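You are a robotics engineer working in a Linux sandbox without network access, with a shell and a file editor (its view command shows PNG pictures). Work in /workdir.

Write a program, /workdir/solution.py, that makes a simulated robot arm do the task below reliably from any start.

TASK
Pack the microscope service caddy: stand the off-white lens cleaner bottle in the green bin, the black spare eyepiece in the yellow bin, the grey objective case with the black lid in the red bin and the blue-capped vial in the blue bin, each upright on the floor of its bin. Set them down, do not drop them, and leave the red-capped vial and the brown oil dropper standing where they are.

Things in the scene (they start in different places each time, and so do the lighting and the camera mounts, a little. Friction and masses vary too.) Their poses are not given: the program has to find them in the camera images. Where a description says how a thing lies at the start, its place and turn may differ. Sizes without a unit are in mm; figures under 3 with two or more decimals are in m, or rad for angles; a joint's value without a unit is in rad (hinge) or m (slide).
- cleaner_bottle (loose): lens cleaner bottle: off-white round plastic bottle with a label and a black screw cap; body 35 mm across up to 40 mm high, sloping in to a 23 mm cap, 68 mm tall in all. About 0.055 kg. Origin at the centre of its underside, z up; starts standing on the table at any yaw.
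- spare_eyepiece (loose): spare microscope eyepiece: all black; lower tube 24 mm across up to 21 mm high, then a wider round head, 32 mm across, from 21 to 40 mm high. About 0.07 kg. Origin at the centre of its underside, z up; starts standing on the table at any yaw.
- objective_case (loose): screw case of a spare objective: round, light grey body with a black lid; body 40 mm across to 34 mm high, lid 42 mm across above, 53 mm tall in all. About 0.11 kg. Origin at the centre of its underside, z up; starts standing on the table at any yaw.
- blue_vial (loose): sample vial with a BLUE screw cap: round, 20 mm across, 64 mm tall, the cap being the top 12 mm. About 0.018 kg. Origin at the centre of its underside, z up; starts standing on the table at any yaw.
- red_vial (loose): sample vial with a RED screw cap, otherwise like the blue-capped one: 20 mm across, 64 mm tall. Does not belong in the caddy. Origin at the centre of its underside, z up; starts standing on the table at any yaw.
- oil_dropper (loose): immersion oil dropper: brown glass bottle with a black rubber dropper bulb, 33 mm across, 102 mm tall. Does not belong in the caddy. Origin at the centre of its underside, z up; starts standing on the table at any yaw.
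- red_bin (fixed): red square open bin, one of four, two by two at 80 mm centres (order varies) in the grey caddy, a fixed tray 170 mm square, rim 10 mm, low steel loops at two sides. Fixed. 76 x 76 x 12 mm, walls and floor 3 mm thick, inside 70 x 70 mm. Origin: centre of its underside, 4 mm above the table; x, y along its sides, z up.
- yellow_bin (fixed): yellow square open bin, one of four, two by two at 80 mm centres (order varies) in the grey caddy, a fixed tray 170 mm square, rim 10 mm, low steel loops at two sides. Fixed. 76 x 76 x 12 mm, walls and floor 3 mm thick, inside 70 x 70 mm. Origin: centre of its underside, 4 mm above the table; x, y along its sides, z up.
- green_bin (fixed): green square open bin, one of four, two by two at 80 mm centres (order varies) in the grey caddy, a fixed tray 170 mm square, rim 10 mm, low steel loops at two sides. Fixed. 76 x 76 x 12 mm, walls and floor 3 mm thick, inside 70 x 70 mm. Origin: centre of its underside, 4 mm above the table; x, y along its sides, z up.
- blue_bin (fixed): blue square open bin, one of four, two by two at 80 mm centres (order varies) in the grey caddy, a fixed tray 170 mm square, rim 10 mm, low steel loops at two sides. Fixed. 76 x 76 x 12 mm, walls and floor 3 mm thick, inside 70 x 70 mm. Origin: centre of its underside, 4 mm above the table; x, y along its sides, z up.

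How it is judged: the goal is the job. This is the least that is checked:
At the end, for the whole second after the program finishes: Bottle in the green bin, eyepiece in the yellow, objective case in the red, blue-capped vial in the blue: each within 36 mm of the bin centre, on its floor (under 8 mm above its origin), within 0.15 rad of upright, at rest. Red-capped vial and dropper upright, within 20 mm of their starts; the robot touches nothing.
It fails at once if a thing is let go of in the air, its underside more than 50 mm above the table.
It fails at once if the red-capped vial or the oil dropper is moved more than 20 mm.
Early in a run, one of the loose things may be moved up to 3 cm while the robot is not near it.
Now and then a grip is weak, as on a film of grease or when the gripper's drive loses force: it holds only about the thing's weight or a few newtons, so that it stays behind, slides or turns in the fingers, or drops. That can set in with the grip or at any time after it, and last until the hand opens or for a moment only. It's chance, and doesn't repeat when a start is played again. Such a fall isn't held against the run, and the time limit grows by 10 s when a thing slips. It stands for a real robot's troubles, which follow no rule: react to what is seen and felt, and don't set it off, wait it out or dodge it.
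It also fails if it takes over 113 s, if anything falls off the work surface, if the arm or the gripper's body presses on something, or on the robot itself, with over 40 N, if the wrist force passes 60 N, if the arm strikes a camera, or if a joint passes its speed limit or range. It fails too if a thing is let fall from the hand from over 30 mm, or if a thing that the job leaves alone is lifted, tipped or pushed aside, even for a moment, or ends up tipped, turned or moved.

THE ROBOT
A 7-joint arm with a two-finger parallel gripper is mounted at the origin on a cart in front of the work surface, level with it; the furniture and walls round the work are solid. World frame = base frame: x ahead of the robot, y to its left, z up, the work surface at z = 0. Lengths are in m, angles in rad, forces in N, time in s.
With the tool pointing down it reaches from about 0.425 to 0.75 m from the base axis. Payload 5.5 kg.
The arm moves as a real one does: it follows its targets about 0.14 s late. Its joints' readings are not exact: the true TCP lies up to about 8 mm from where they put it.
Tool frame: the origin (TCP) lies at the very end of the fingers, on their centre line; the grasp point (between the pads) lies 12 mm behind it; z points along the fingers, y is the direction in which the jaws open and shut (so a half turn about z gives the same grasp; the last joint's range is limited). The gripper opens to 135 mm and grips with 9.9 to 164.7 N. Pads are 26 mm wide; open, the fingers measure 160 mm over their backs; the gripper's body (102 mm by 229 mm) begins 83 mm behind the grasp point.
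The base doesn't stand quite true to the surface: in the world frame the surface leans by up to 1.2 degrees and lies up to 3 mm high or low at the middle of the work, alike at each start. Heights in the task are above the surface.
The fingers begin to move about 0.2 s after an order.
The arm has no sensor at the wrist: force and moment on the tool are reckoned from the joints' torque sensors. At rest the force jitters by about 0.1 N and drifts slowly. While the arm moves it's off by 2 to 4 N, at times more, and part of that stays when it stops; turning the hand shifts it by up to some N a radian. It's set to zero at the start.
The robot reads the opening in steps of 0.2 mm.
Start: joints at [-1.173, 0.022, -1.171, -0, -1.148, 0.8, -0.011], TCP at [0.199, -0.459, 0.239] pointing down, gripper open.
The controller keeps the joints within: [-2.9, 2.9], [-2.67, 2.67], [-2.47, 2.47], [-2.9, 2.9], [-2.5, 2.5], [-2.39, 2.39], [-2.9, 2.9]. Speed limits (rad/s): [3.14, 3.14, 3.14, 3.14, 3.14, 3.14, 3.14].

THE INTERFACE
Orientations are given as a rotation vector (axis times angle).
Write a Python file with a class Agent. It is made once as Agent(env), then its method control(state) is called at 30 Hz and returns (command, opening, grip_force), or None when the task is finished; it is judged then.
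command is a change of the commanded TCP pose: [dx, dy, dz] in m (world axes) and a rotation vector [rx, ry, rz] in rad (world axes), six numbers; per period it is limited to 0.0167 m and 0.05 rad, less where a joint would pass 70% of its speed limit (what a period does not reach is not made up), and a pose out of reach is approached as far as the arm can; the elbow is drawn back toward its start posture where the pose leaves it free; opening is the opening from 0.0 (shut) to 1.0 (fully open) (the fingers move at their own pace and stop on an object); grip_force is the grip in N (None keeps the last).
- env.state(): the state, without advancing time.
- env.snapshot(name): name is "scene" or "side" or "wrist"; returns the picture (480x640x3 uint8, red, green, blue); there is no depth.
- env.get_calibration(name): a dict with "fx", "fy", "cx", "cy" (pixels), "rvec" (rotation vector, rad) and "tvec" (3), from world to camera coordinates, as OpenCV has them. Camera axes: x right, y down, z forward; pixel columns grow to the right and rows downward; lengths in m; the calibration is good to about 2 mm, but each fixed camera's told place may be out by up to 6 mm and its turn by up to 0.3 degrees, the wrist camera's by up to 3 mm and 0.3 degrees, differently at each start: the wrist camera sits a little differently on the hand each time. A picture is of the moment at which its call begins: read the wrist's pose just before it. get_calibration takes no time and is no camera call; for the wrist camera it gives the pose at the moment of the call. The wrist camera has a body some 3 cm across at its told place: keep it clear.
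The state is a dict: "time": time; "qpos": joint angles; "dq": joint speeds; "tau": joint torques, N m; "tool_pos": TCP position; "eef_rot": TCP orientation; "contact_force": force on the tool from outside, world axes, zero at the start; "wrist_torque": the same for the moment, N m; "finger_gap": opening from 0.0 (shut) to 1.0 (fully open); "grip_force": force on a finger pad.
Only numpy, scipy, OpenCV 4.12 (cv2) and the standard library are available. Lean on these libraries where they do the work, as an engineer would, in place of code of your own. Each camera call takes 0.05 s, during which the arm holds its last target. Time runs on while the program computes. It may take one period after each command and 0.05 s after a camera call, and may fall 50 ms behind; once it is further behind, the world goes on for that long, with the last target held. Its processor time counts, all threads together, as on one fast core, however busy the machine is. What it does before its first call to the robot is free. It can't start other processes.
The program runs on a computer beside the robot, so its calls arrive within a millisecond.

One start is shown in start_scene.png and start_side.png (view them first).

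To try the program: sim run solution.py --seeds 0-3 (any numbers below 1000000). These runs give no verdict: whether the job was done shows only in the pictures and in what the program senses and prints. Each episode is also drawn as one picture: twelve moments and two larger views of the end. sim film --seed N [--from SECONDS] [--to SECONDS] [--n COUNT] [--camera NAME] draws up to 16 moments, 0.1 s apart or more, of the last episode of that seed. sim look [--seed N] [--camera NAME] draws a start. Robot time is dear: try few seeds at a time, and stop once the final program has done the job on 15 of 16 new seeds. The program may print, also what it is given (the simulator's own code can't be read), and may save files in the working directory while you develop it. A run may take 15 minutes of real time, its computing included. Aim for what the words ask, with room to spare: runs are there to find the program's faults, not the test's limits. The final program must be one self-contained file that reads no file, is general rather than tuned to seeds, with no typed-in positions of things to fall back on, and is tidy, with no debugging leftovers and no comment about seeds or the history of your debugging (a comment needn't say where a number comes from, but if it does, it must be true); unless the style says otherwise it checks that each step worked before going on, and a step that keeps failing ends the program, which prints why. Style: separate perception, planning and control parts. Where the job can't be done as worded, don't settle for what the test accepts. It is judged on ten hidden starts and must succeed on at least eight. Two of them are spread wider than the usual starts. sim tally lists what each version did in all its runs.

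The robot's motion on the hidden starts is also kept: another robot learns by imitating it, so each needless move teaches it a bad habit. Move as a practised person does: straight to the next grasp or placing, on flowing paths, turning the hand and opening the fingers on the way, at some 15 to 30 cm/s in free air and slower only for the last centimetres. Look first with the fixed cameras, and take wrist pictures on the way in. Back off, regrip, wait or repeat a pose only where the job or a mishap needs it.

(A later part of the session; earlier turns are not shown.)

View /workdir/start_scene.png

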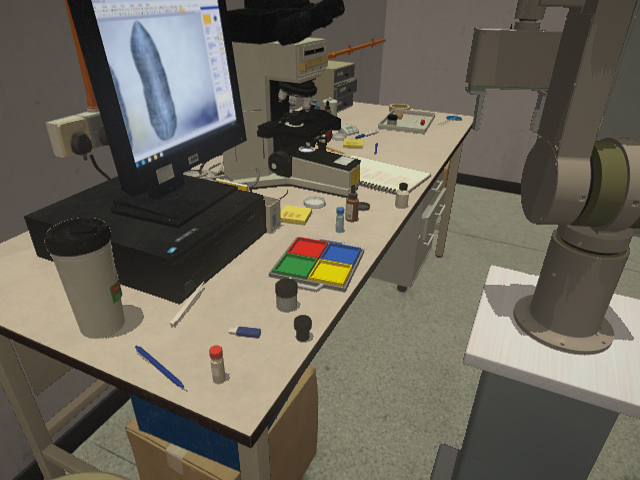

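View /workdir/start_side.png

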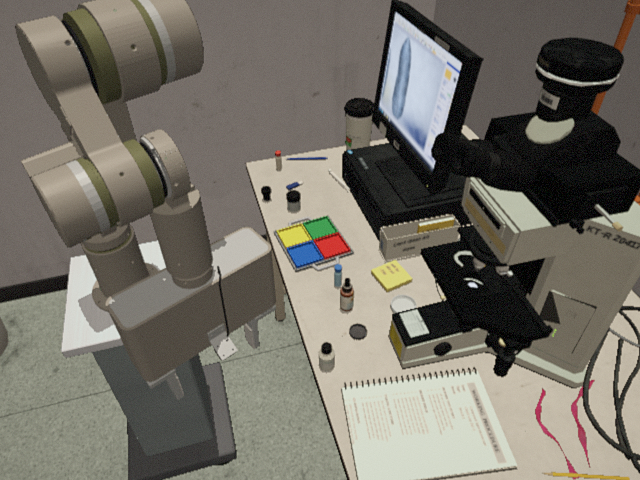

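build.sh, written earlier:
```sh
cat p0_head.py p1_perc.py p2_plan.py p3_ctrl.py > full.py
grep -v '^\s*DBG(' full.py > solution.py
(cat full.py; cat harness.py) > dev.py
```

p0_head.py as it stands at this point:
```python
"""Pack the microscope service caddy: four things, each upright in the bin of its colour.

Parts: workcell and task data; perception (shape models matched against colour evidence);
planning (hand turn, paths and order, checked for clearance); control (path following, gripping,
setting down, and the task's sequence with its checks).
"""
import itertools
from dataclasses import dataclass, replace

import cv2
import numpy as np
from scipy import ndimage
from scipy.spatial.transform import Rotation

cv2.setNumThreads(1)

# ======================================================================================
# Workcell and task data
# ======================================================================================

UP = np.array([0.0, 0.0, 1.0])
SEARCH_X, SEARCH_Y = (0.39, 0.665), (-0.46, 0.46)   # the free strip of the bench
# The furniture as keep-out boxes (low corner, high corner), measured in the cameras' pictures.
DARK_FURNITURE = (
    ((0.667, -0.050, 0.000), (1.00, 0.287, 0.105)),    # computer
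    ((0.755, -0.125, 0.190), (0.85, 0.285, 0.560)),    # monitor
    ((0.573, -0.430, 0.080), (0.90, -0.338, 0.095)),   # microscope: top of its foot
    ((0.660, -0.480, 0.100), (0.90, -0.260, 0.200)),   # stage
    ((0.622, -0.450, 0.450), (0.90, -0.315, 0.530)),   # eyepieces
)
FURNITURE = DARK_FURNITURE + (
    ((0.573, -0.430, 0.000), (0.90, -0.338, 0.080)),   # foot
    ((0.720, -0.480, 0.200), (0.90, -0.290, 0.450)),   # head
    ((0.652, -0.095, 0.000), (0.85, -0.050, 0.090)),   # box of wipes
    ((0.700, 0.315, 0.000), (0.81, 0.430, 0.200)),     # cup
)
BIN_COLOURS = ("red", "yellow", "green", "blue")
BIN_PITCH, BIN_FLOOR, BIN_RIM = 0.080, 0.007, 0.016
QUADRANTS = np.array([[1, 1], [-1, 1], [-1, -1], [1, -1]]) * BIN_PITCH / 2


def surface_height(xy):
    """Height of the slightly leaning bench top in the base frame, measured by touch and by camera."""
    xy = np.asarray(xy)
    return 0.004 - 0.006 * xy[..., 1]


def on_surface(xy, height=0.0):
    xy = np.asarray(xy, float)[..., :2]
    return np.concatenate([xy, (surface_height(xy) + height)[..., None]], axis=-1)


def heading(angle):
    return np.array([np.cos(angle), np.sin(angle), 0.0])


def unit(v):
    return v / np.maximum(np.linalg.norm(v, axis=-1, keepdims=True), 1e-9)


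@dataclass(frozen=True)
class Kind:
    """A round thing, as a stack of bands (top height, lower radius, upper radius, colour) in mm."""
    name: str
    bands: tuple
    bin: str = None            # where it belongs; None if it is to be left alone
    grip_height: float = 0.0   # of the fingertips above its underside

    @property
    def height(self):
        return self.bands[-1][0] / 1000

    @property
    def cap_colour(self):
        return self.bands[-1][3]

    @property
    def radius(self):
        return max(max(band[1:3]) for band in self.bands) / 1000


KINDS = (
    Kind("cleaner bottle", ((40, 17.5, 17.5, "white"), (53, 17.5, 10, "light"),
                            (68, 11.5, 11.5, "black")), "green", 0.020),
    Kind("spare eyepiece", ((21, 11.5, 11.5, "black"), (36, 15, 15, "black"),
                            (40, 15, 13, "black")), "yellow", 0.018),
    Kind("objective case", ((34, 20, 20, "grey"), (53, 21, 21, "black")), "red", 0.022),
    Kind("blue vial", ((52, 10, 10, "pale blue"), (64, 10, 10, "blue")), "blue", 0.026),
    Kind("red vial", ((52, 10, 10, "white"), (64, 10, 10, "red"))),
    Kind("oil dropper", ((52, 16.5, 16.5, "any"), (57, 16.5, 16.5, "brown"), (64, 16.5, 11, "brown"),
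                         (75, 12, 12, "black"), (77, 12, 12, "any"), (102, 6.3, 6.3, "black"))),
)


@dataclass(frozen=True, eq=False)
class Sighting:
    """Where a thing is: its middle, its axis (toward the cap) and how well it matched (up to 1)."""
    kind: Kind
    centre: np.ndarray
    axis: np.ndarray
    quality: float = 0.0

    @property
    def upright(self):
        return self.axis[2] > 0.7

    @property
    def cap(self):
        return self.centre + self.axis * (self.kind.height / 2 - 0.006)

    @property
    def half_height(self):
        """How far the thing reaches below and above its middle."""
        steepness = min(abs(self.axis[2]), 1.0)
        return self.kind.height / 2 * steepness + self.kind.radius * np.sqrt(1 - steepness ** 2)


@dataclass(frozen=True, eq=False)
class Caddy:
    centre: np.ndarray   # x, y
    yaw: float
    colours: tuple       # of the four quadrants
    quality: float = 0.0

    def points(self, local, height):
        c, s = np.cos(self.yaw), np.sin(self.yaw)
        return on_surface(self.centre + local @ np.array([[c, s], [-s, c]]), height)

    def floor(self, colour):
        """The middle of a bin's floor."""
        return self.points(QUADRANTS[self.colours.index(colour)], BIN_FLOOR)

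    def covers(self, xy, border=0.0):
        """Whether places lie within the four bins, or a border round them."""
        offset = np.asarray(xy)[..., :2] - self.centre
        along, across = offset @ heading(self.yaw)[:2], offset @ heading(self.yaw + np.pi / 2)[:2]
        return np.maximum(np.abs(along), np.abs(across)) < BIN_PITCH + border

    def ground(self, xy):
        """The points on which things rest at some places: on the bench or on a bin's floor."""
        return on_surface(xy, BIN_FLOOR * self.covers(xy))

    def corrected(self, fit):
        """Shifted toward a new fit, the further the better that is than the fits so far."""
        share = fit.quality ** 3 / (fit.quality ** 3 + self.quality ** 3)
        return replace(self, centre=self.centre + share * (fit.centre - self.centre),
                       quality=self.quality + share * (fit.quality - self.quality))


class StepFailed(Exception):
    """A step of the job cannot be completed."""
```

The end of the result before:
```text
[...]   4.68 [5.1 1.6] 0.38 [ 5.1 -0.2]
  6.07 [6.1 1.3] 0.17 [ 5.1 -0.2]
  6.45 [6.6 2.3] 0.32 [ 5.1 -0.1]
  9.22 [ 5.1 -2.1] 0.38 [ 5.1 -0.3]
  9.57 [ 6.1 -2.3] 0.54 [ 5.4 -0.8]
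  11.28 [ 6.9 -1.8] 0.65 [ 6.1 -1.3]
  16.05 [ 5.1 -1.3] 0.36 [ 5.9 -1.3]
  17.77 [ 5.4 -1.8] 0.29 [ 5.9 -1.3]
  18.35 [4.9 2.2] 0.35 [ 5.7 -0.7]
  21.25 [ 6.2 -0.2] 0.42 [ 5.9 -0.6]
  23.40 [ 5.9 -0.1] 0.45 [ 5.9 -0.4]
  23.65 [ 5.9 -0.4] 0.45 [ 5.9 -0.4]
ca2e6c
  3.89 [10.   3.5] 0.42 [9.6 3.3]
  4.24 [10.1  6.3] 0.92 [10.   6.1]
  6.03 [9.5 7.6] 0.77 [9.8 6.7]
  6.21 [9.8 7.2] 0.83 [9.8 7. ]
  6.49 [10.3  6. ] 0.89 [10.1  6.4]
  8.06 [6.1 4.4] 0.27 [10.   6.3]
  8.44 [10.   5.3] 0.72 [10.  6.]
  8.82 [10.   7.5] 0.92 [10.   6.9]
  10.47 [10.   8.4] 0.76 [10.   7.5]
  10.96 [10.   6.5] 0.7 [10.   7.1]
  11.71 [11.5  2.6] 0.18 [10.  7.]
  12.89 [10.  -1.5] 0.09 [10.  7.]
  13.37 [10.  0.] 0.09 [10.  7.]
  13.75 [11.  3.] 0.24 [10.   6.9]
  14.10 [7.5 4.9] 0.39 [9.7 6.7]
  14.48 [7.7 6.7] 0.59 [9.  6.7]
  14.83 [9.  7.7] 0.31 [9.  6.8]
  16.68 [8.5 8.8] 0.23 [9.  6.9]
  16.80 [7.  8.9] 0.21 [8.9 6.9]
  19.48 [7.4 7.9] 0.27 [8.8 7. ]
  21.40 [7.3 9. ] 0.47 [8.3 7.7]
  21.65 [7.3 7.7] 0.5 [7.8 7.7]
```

```bash
cd /workdir && python3 - <<'E'
import re,glob,numpy as np
P={}
for f in glob.glob('runs/*.txt'):
    l=open(f).readline()
    if 'survey' not in l: continue
    m=re.search(r'survey \[\s*([-\d.]+)\s+([-\d.]+)\s*\] ([-\d.]+)',l)
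    if m: P.setdefault('caddy',[]).append([float(m[1]),float(m[2])])
    for n,x,y in re.findall(r"'([a-z ]+)': \(\(\[\s*([-\d.]+)\s*,\s*([-\d.]+)\s*\]",l): P.setdefault(n,[]).append([float(x),float(y)])
for n,v in P.items(): print(n,len(v),np.min(v,0),np.max(v,0))
E
awk 'length>120{print FILENAME": "FNR": "length}' solution.py; grep -n DBG solution.py; python3 -m pyflakes solution.py 2>&1 | head
python3 - <<'E'
import re,ast,collections
s=open('/workdir/solution.py').read(); t=ast.parse(s)
c=collections.Counter(re.findall(r'[A-Za-z_]\w*',s))
names=set()
for n in ast.walk(t):
    if isinstance(n,(ast.FunctionDef,ast.ClassDef)): names.add(n.name)
    if isinstance(n,ast.Name) and isinstance(n.ctx,ast.Store): names.add(n.id)
    if isinstance(n,ast.Attribute) and isinstance(n.ctx,ast.Store): names.add(n.attr)
print([n for n in names if c[n]<2])
for f in ast.walk(t):
    if isinstance(f,ast.FunctionDef):
        st={n.id for n in ast.walk(f) if isinstance(n,ast.Name) and isinstance(n.ctx,ast.Store)}|{a.arg for a in f.args.args}
        ld={n.id for n in ast.walk(f) if isinstance(n,ast.Name) and isinstance(n.ctx,ast.Load)}
        u=st-ld-{'_','self'}
        if u: print(f.name,u)
E
```

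View /workdir/start_scene.png

```text
caddy 8 [ 0.487 -0.062] [0.54  0.101]
object 8 [ 0.421 -0.344] [0.553 0.391]
spare  8 [ 0.42  -0.359] [0.584 0.313]
cleane 8 [ 0.422 -0.349] [0.544 0.409]
blue v 8 [ 0.446 -0.319] [0.619 0.353]
red vi 8 [ 0.417 -0.378] [0.6  0.38]
oil dr 8 [ 0.419 -0.369] [0.572 0.262]
['Agent']
```

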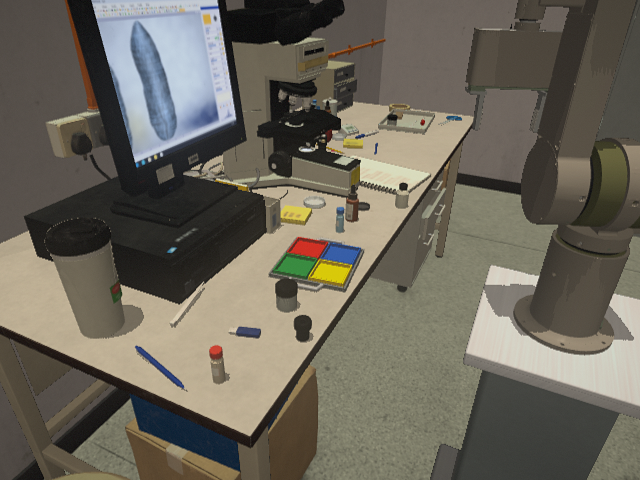

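```bash
cd /workdir && cat tperc.py | head -30; export OMP_NUM_THREADS=1; python3 tperc.py > a.txt 2>&1; sed -i 's/(-0.46, 0.46)   #/(-0.50, 0.50)   #/' p0_head.py; python3 tperc.py > b.txt 2>&1; cut -c1-220 a.txt; echo; cut -c1-220 b.txt
```

```text
import time,sys
t=time.process_time()
exec(open('p0_head.py').read()+open('p1_perc.py').read())
print('init',time.process_time()-t)
import common as C, glob
np.set_printoptions(precision=3,suppress=True)
def draw(im,v,s,col=(0,255,255),f=1,o=(0,0)):
    for b in outline(s): cv2.polylines(im,[cv2.convexHull(np.rint((v.project(b)+.5-o)*f-.5).astype(np.int32))],True,col,1)
if __name__=='__main__':
  ims=[]; import pickle; gt=pickle.load(open('gt.pkl','rb'))
  for k in range(len(glob.glob('data/start*'))):
    d=C.load(k); t=time.process_time()
    vs=[View(*d[n]) for n in ('scene','side')]; p=vs[0].position.copy()
    cad=find_caddy(vs); [align(v,cad) for v in vs]; t1=time.process_time()
    f=find_standing(vs,KINDS)
    print(k,'%.2f %.2f'%(t1-t,time.process_time()-t1),cad.centre,'%.2f q%.2f'%(cad.yaw,cad.quality),' '.join('%s %.2f'%(x.name[:4],f[x].quality) for x in KINDS), k<16 and 'err %.3f'%max(np.linalg.norm((gt[k][x.name]-f[x].centre)[:2]) for x in KINDS),'mind %.3f'%min(np.linalg.norm((a.centre-b.centre)[:2]) for a,b in itertools.combinations(f.values(),2)))
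    im=cv2.resize(d['scene'][0][160:410,180:450],None,fx=1.7,fy=1.7)
    for x,c in zip(KINDS,[(0,255,0),(255,255,0),(255,0,255),(0,255,255),(255,128,0),(255,255,255)]): draw(im,vs[0],f[x],c,1.7,(180,160))
    ims.append(im)
  ims=ims[-16:]
  C.save('pics/a.png',np.vstack([np.hstack(ims[4*i:4*i+4]) for i in range(4)]))
init 1.72482665
0 0.05 0.13 [0.499 0.04 ] -0.19 q0.85 clea 0.82 spar 0.75 obje 0.74 blue 0.63 red  0.74 oil  0.60 err 0.005 mind 0.069
1 0.05 0.12 [0.521 0.02 ] 0.17 q0.87 clea 0.55 spar 0.78 obje 0.75 blue 0.51 red  0.69 oil  0.63 err 0.004 mind 0.080
2 0.05 0.13 [0.522 0.062] -0.15 q0.87 clea 0.75 spar 0.75 obje 0.72 blue 0.58 red  0.69 oil  0.59 err 0.004 mind 0.067
3 0.05 0.14 [0.511 0.041] 0.04 q0.89 clea 0.74 spar 0.81 obje 0.81 blue 0.60 red  0.65 oil  0.63 err 0.004 mind 0.056
4 0.05 0.12 [ 0.51  -0.006] -0.16 q0.89 clea 0.77 spar 0.82 obje 0.81 blue 0.53 red  0.66 oil  0.62 err 0.003 mind 0.118
5 0.04 0.10 [0.515 0.107] -0.04 q0.86 clea 0.74 spar 0.78 obje 0.76 blue 0.60 red  0.65 oil  0.62 err 0.004 mind 0.086
6 0.05 0.13 [0.53  0.017] -0.08 q0.87 clea 0.65 spar 0.75 obje 0.73 blue 0.42 red  0.65 oil  0.63 err 0.004 mind 0.081
7 0.05 0.26 [ 0.489 -0.067] -0.11 q0.87 clea 0.61 spar 0.79 obje 0.81 blue 0.32 red  0.44 oil  0.40 err 0.007 mind 0.061
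8 0.05 0.13 [ 0.526 -0.006] 0.12 q0.82 clea 0.81 spar 0.83 obje 0.71 blue 0.36 red  0.73 oil  0.61 err 0.003 mind 0.071
9 0.04 0.13 [0.508 0.037] -0.14 q0.88 clea 0.80 spar 0.80 obje 0.78 blue 0.68 red  0.71 oil  0.42 err 0.004 mind 0.067
10 0.05 0.14 [0.508 0.026] 0.12 q0.89 clea 0.81 spar 0.76 obje 0.78 blue 0.55 red  0.66 oil  0.59 err 0.004 mind 0.055
11 0.05 0.11 [0.531 0.012] -0.17 q0.89 clea 0.80 spar 0.80 obje 0.79 blue 0.61 red  0.79 oil  0.64 err 0.004 mind 0.120
12 0.05 0.14 [ 0.523 -0.002] -0.12 q0.83 clea 0.73 spar 0.74 obje 0.76 blue 0.41 red  0.65 oil  0.54 err 0.004 mind 0.057
13 0.06 0.14 [0.525 0.059] 0.16 q0.88 clea 0.79 spar 0.79 obje 0.80 blue 0.59 red  0.70 oil  0.58 err 0.004 mind 0.077
14 0.05 0.14 [ 0.489 -0.005] -0.08 q0.88 clea 0.77 spar 0.75 obje 0.80 blue 0.48 red  0.64 oil  0.61 err 0.004 mind 0.066
15 0.05 0.16 [0.512 0.081] -0.19 q0.87 clea 0.73 spar 0.72 obje 0.76 blue 0.45 red  0.66 oil  0.57 err 0.005 mind 0.060

init 1.796112871
0 0.05 0.13 [0.499 0.04 ] -0.18 q0.85 clea 0.82 spar 0.75 obje 0.75 blue 0.63 red  0.72 oil  0.60 err 0.005 mind 0.069
1 0.06 0.11 [0.521 0.02 ] 0.17 q0.87 clea 0.55 spar 0.78 obje 0.75 blue 0.50 red  0.70 oil  0.63 err 0.004 mind 0.080
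2 0.06 0.14 [0.521 0.062] -0.16 q0.87 clea 0.75 spar 0.75 obje 0.72 blue 0.59 red  0.72 oil  0.59 err 0.003 mind 0.068
3 0.05 0.15 [0.511 0.041] 0.03 q0.89 clea 0.74 spar 0.81 obje 0.82 blue 0.60 red  0.65 oil  0.63 err 0.004 mind 0.056
4 0.05 0.12 [ 0.51  -0.006] -0.16 q0.89 clea 0.76 spar 0.82 obje 0.78 blue 0.53 red  0.67 oil  0.64 err 0.003 mind 0.118
5 0.05 0.12 [0.515 0.107] -0.04 q0.87 clea 0.74 spar 0.77 obje 0.75 blue 0.60 red  0.64 oil  0.61 err 0.005 mind 0.085
6 0.05 0.14 [0.53  0.017] -0.08 q0.87 clea 0.66 spar 0.75 obje 0.73 blue 0.41 red  0.65 oil  0.63 err 0.006 mind 0.081
7 0.05 0.30 [ 0.489 -0.066] -0.10 q0.87 clea 0.61 spar 0.79 obje 0.81 blue 0.36 red  0.43 oil  0.41 err 0.008 mind 0.061
8 0.05 0.14 [ 0.526 -0.006] 0.11 q0.84 clea 0.79 spar 0.82 obje 0.70 blue 0.38 red  0.73 oil  0.63 err 0.003 mind 0.071
9 0.05 0.13 [0.508 0.038] -0.13 q0.90 clea 0.78 spar 0.79 obje 0.76 blue 0.65 red  0.69 oil  0.40 err 0.003 mind 0.067
10 0.05 0.16 [0.508 0.026] 0.12 q0.89 clea 0.81 spar 0.76 obje 0.78 blue 0.55 red  0.65 oil  0.58 err 0.005 mind 0.056
11 0.05 0.12 [0.531 0.012] -0.17 q0.89 clea 0.81 spar 0.80 obje 0.80 blue 0.60 red  0.80 oil  0.63 err 0.005 mind 0.120
12 0.05 0.15 [ 0.523 -0.002] -0.12 q0.83 clea 0.73 spar 0.74 obje 0.77 blue 0.41 red  0.65 oil  0.55 err 0.004 mind 0.057
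13 0.05 0.15 [0.524 0.059] 0.15 q0.89 clea 0.78 spar 0.79 obje 0.79 blue 0.57 red  0.69 oil  0.61 err 0.003 mind 0.077
14 0.05 0.14 [ 0.489 -0.005] -0.08 q0.88 clea 0.77 spar 0.75 obje 0.80 blue 0.48 red  0.67 oil  0.61 err 0.005 mind 0.064
15 0.05 0.17 [0.513 0.082] -0.19 q0.87 clea 0.73 spar 0.72 obje 0.76 blue 0.47 red  0.65 oil  0.58 err 0.004 mind 0.060
```

```bash
cd /workdir && sh build.sh && sim run solution.py --seeds 100-103
```

```text
seed 100: ran (28.15 s, 0.17 s of it while the program computed)
  peaks (forces smoothed over 0.04 s; joint_speed as a share of its limit): {'wrist_N': 18.55, 'joint_speed': 0.41}
  printed:
      8.60 s  cleaner bottle: the grip is failing: 34 mm, 4.6 N
     26.80 s  all four things stand in their bins
seed 101: ran (26.83 s, 0.18 s of it while the program computed)
  peaks (forces smoothed over 0.04 s; joint_speed as a share of its limit): {'wrist_N': 21.18, 'joint_speed': 0.2}
  printed:
     19.57 s  blue vial: the grip is failing: 19 mm, 7.6 N
     25.48 s  all four things stand in their bins
seed 102: ran (24.48 s, 0.15 s of it while the program computed)
  peaks (forces smoothed over 0.04 s; joint_speed as a share of its limit): {'wrist_N': 19.96, 'joint_speed': 0.2}
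  printed:
     23.13 s  all four things stand in their bins
seed 103: ran (24.52 s, 0.27 s of it while the program computed)
  peaks (forces smoothed over 0.04 s; joint_speed as a share of its limit): {'wrist_N': 23.56, 'joint_speed': 0.35}
  printed:
     23.17 s  all four things stand in their bins
seed 100 drawn, picture: /workdir/pics/film_72_100.png
seed 101 drawn, picture: /workdir/pics/film_72_101.png
seed 102 drawn, picture: /workdir/pics/film_72_102.png
seed 103 drawn, picture: /workdir/pics/film_72_103.png
4 run
```

View /workdir/pics/film_72_100.png

View /workdir/pics/film_72_101.png

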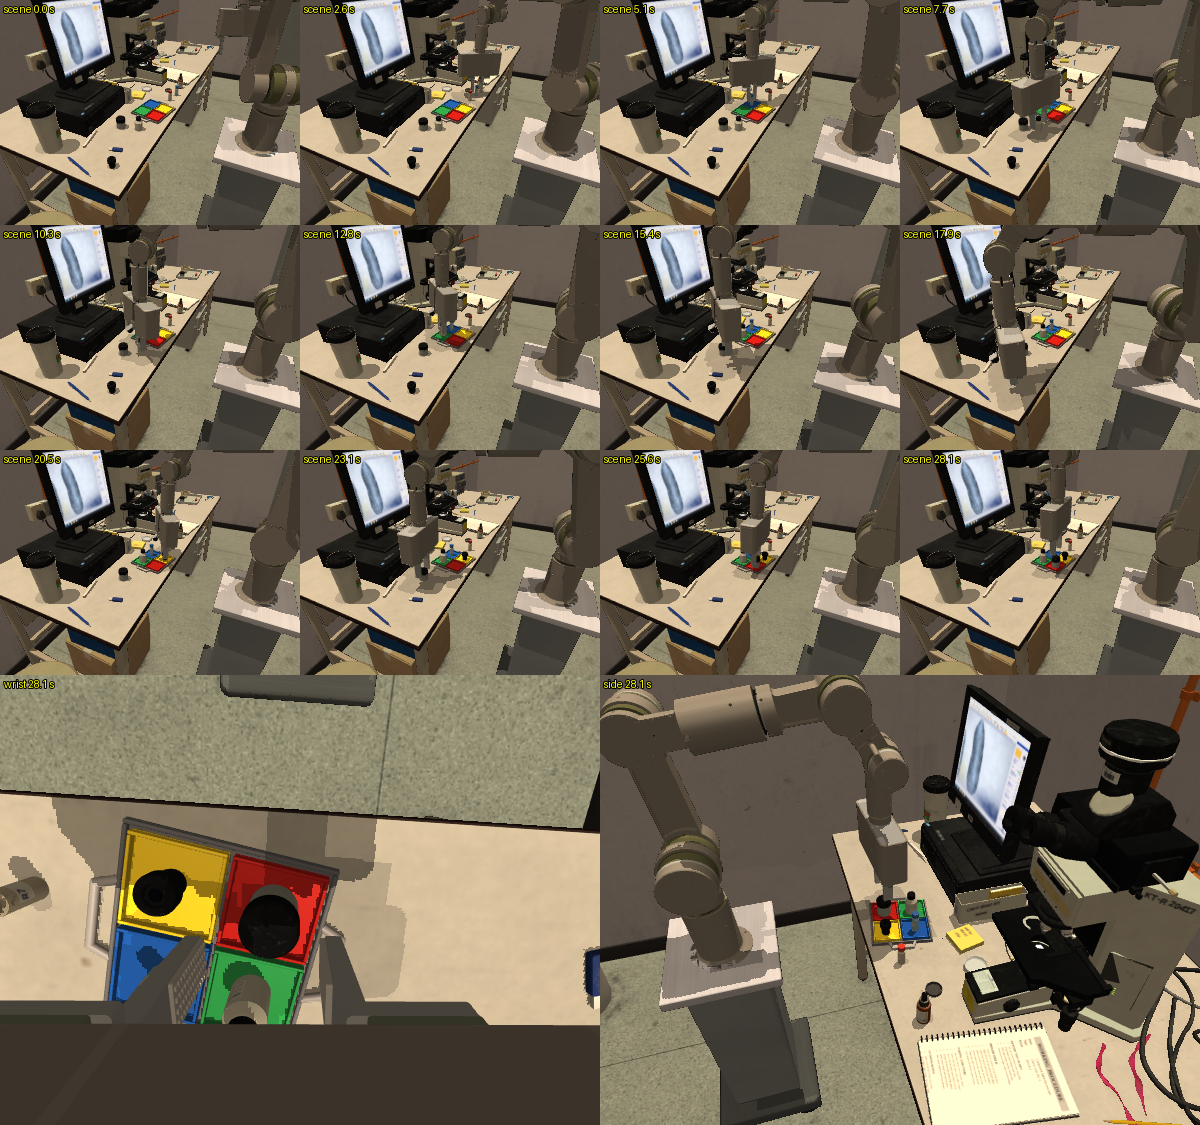

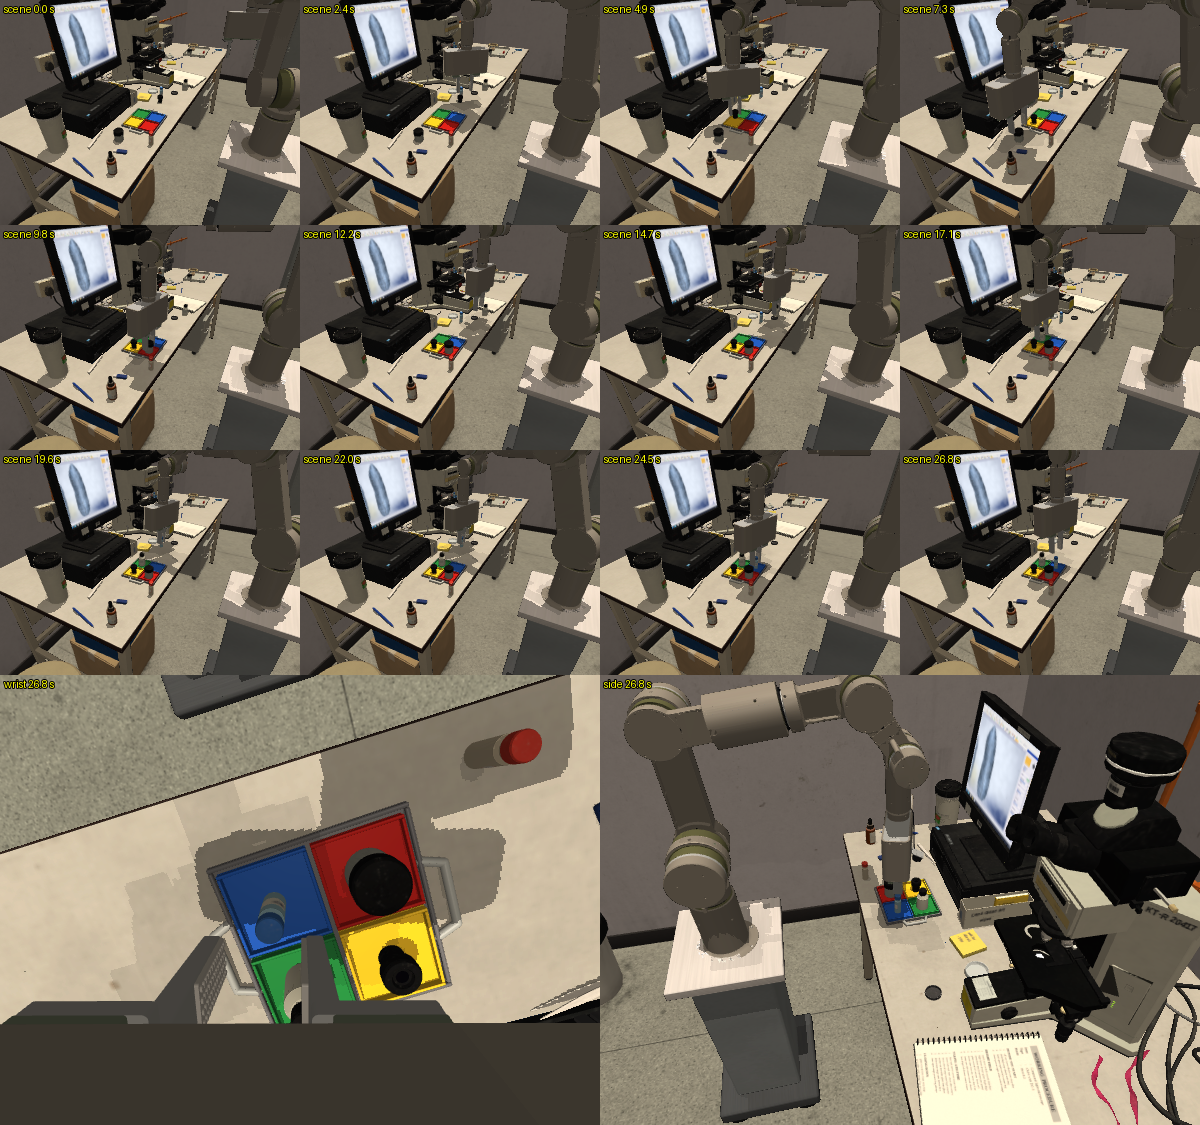

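```bash
cd /workdir && sim run solution.py --seeds 104-109 | grep -v drawn; cat > ends.py <<'E'
import sys,glob,cv2,numpy as np
r=[]
for s in sys.argv[1:]:
    im=cv2.imread(sorted(glob.glob(f'pics/film_*_{s}.png'))[-1]); w=im[675:1030,:600]; d=cv2.resize(im[800:1050,800:1050],(355,355),interpolation=cv2.INTER_CUBIC)
    t=np.hstack([w,d]); cv2.putText(t,s,(500,30),0,1,(0,255,255),2); r.append(t)
cv2.imwrite('pics/a.png',np.vstack([np.hstack(r[i:i+2]) for i in range(0,len(r),2)]))
E
python3 ends.py 102 103 104 105 106 107 108 109
```

View /workdir/pics/a.png

```text
seed 104: ran (26.14 s, 0.26 s of it while the program computed)
  peaks (forces smoothed over 0.04 s; joint_speed as a share of its limit): {'wrist_N': 19.57, 'joint_speed': 0.35}
  printed:
      7.75 s  objective case: the grip is failing: 42 mm, 7.7 N
     24.79 s  all four things stand in their bins
seed 105: ran (24.92 s, 0.22 s of it while the program computed)
  peaks (forces smoothed over 0.04 s; joint_speed as a share of its limit): {'wrist_N': 22.25, 'joint_speed': 0.23}
  printed:
     23.57 s  all four things stand in their bins
seed 106: ran (29.67 s, 0.87 s of it while the program computed)
  peaks (forces smoothed over 0.04 s; joint_speed as a share of its limit): {'wrist_N': 24.77, 'joint_speed': 0.25}
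  printed:
      9.63 s  blue vial: the grip is failing: 19 mm, 5.7 N
     20.53 s  spare eyepiece: not where it was let go of
     28.32 s  all four things stand in their bins
seed 107: ran (25.14 s, 0.41 s of it while the program computed)
  peaks (forces smoothed over 0.04 s; joint_speed as a share of its limit): {'wrist_N': 25.53, 'joint_speed': 0.26}
  printed:
     23.79 s  all four things stand in their bins
seed 108: ran (26.56 s, 0.41 s of it while the program computed)
  peaks (forces smoothed over 0.04 s; joint_speed as a share of its limit): {'wrist_N': 21.56, 'joint_speed': 0.22}
  printed:
     25.21 s  all four things stand in their bins
seed 109: ran (25.39 s, 0.31 s of it while the program computed)
  peaks (forces smoothed over 0.04 s; joint_speed as a share of its limit): {'wrist_N': 21.43, 'joint_speed': 0.25}
  printed:
     24.04 s  all four things stand in their bins
6 run
```

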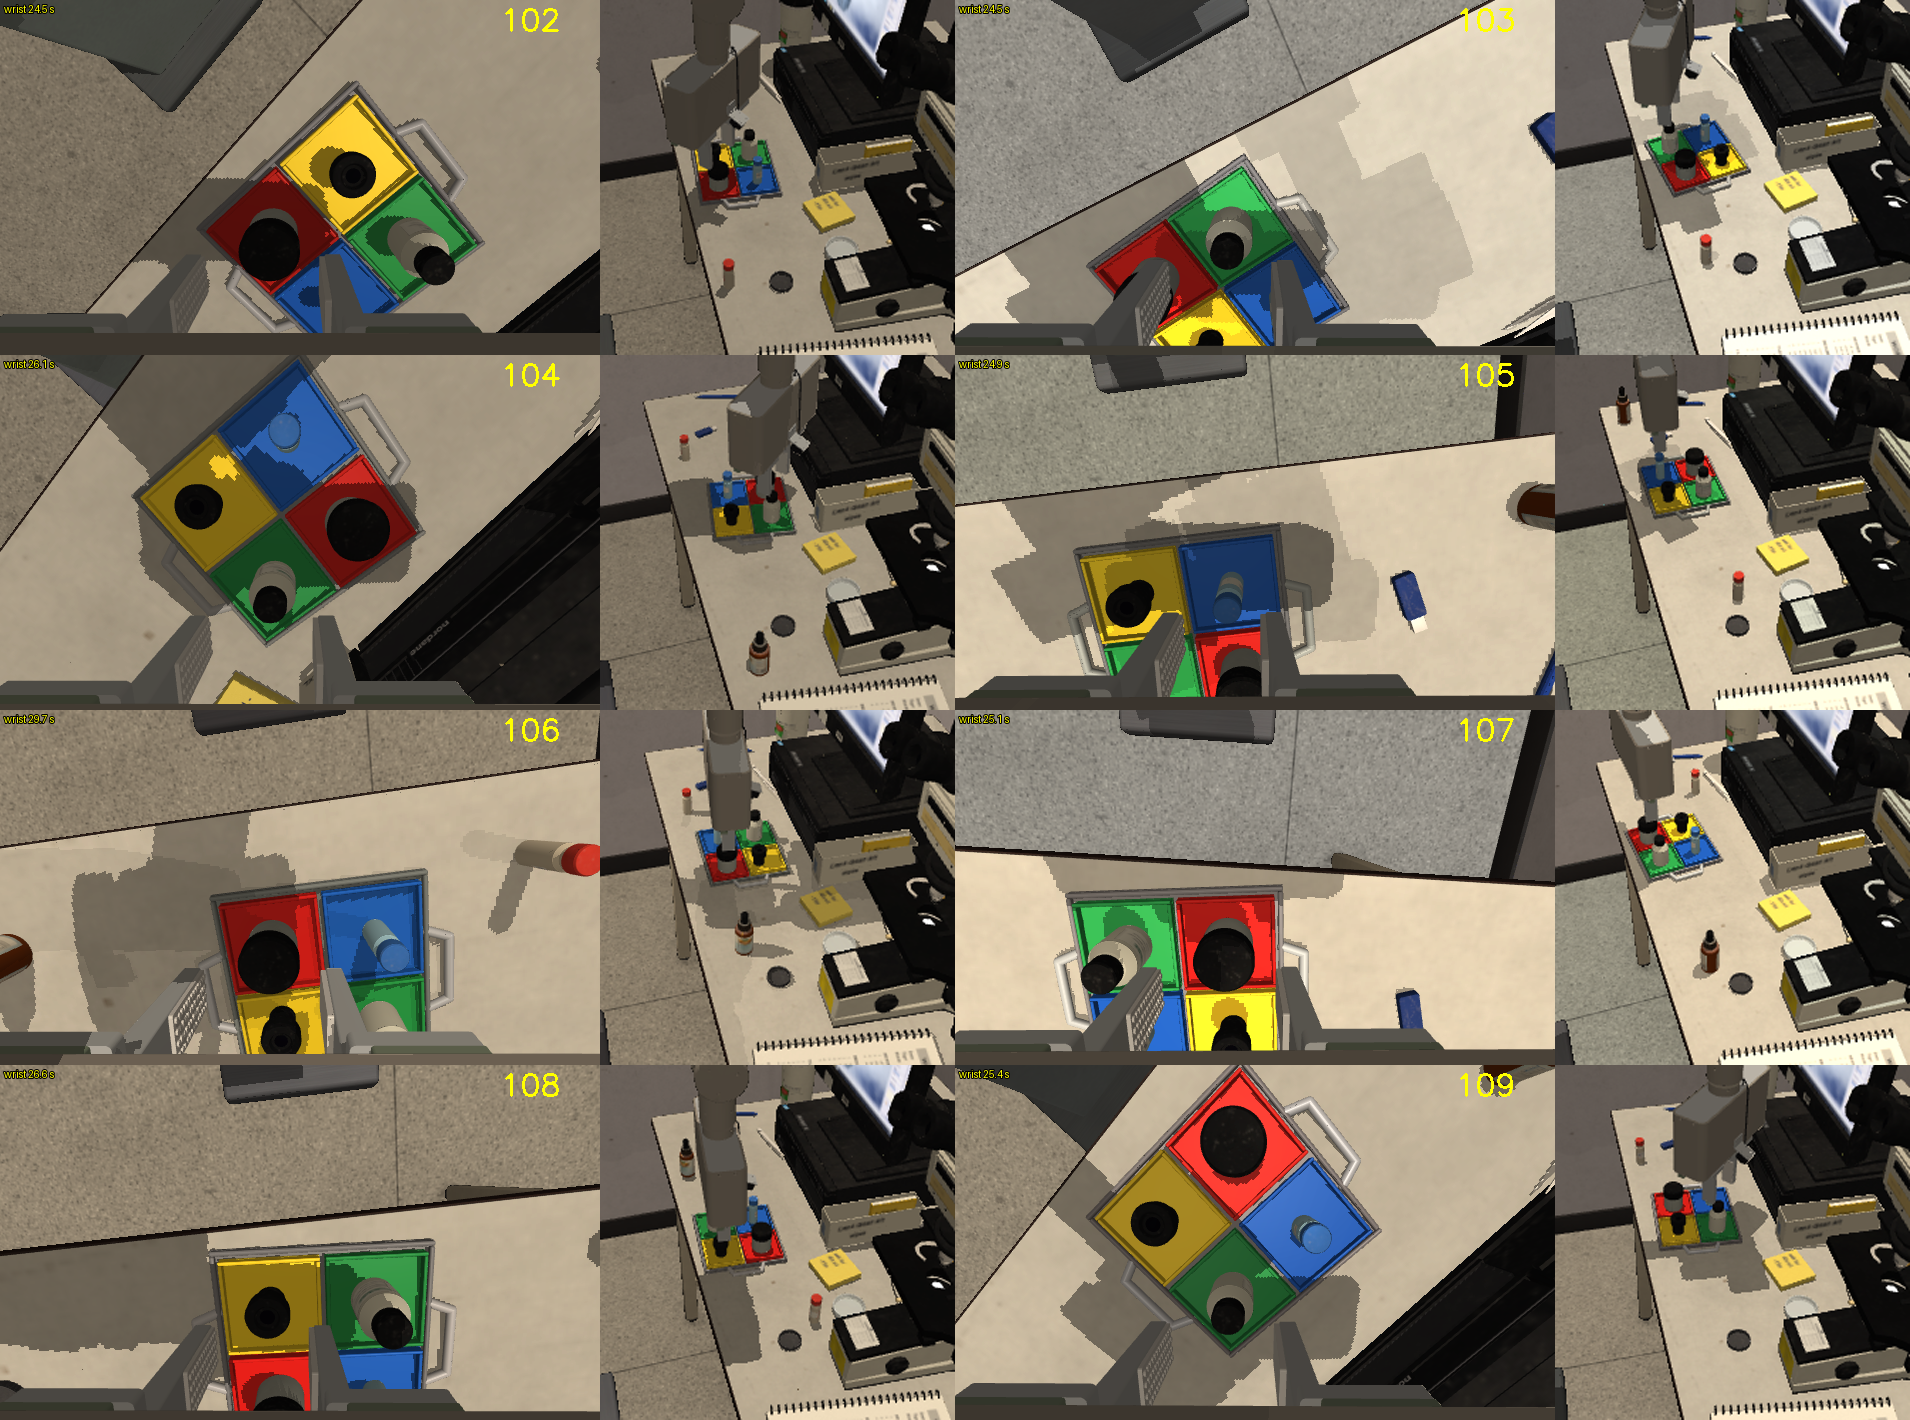

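```bash
cd /workdir && sim film --seed 106 --from 19.4 --to 23 --n 12 --camera wrist
```

```text
picture: /workdir/pics/part_6_106.png
```

View /workdir/pics/part_6_106.png

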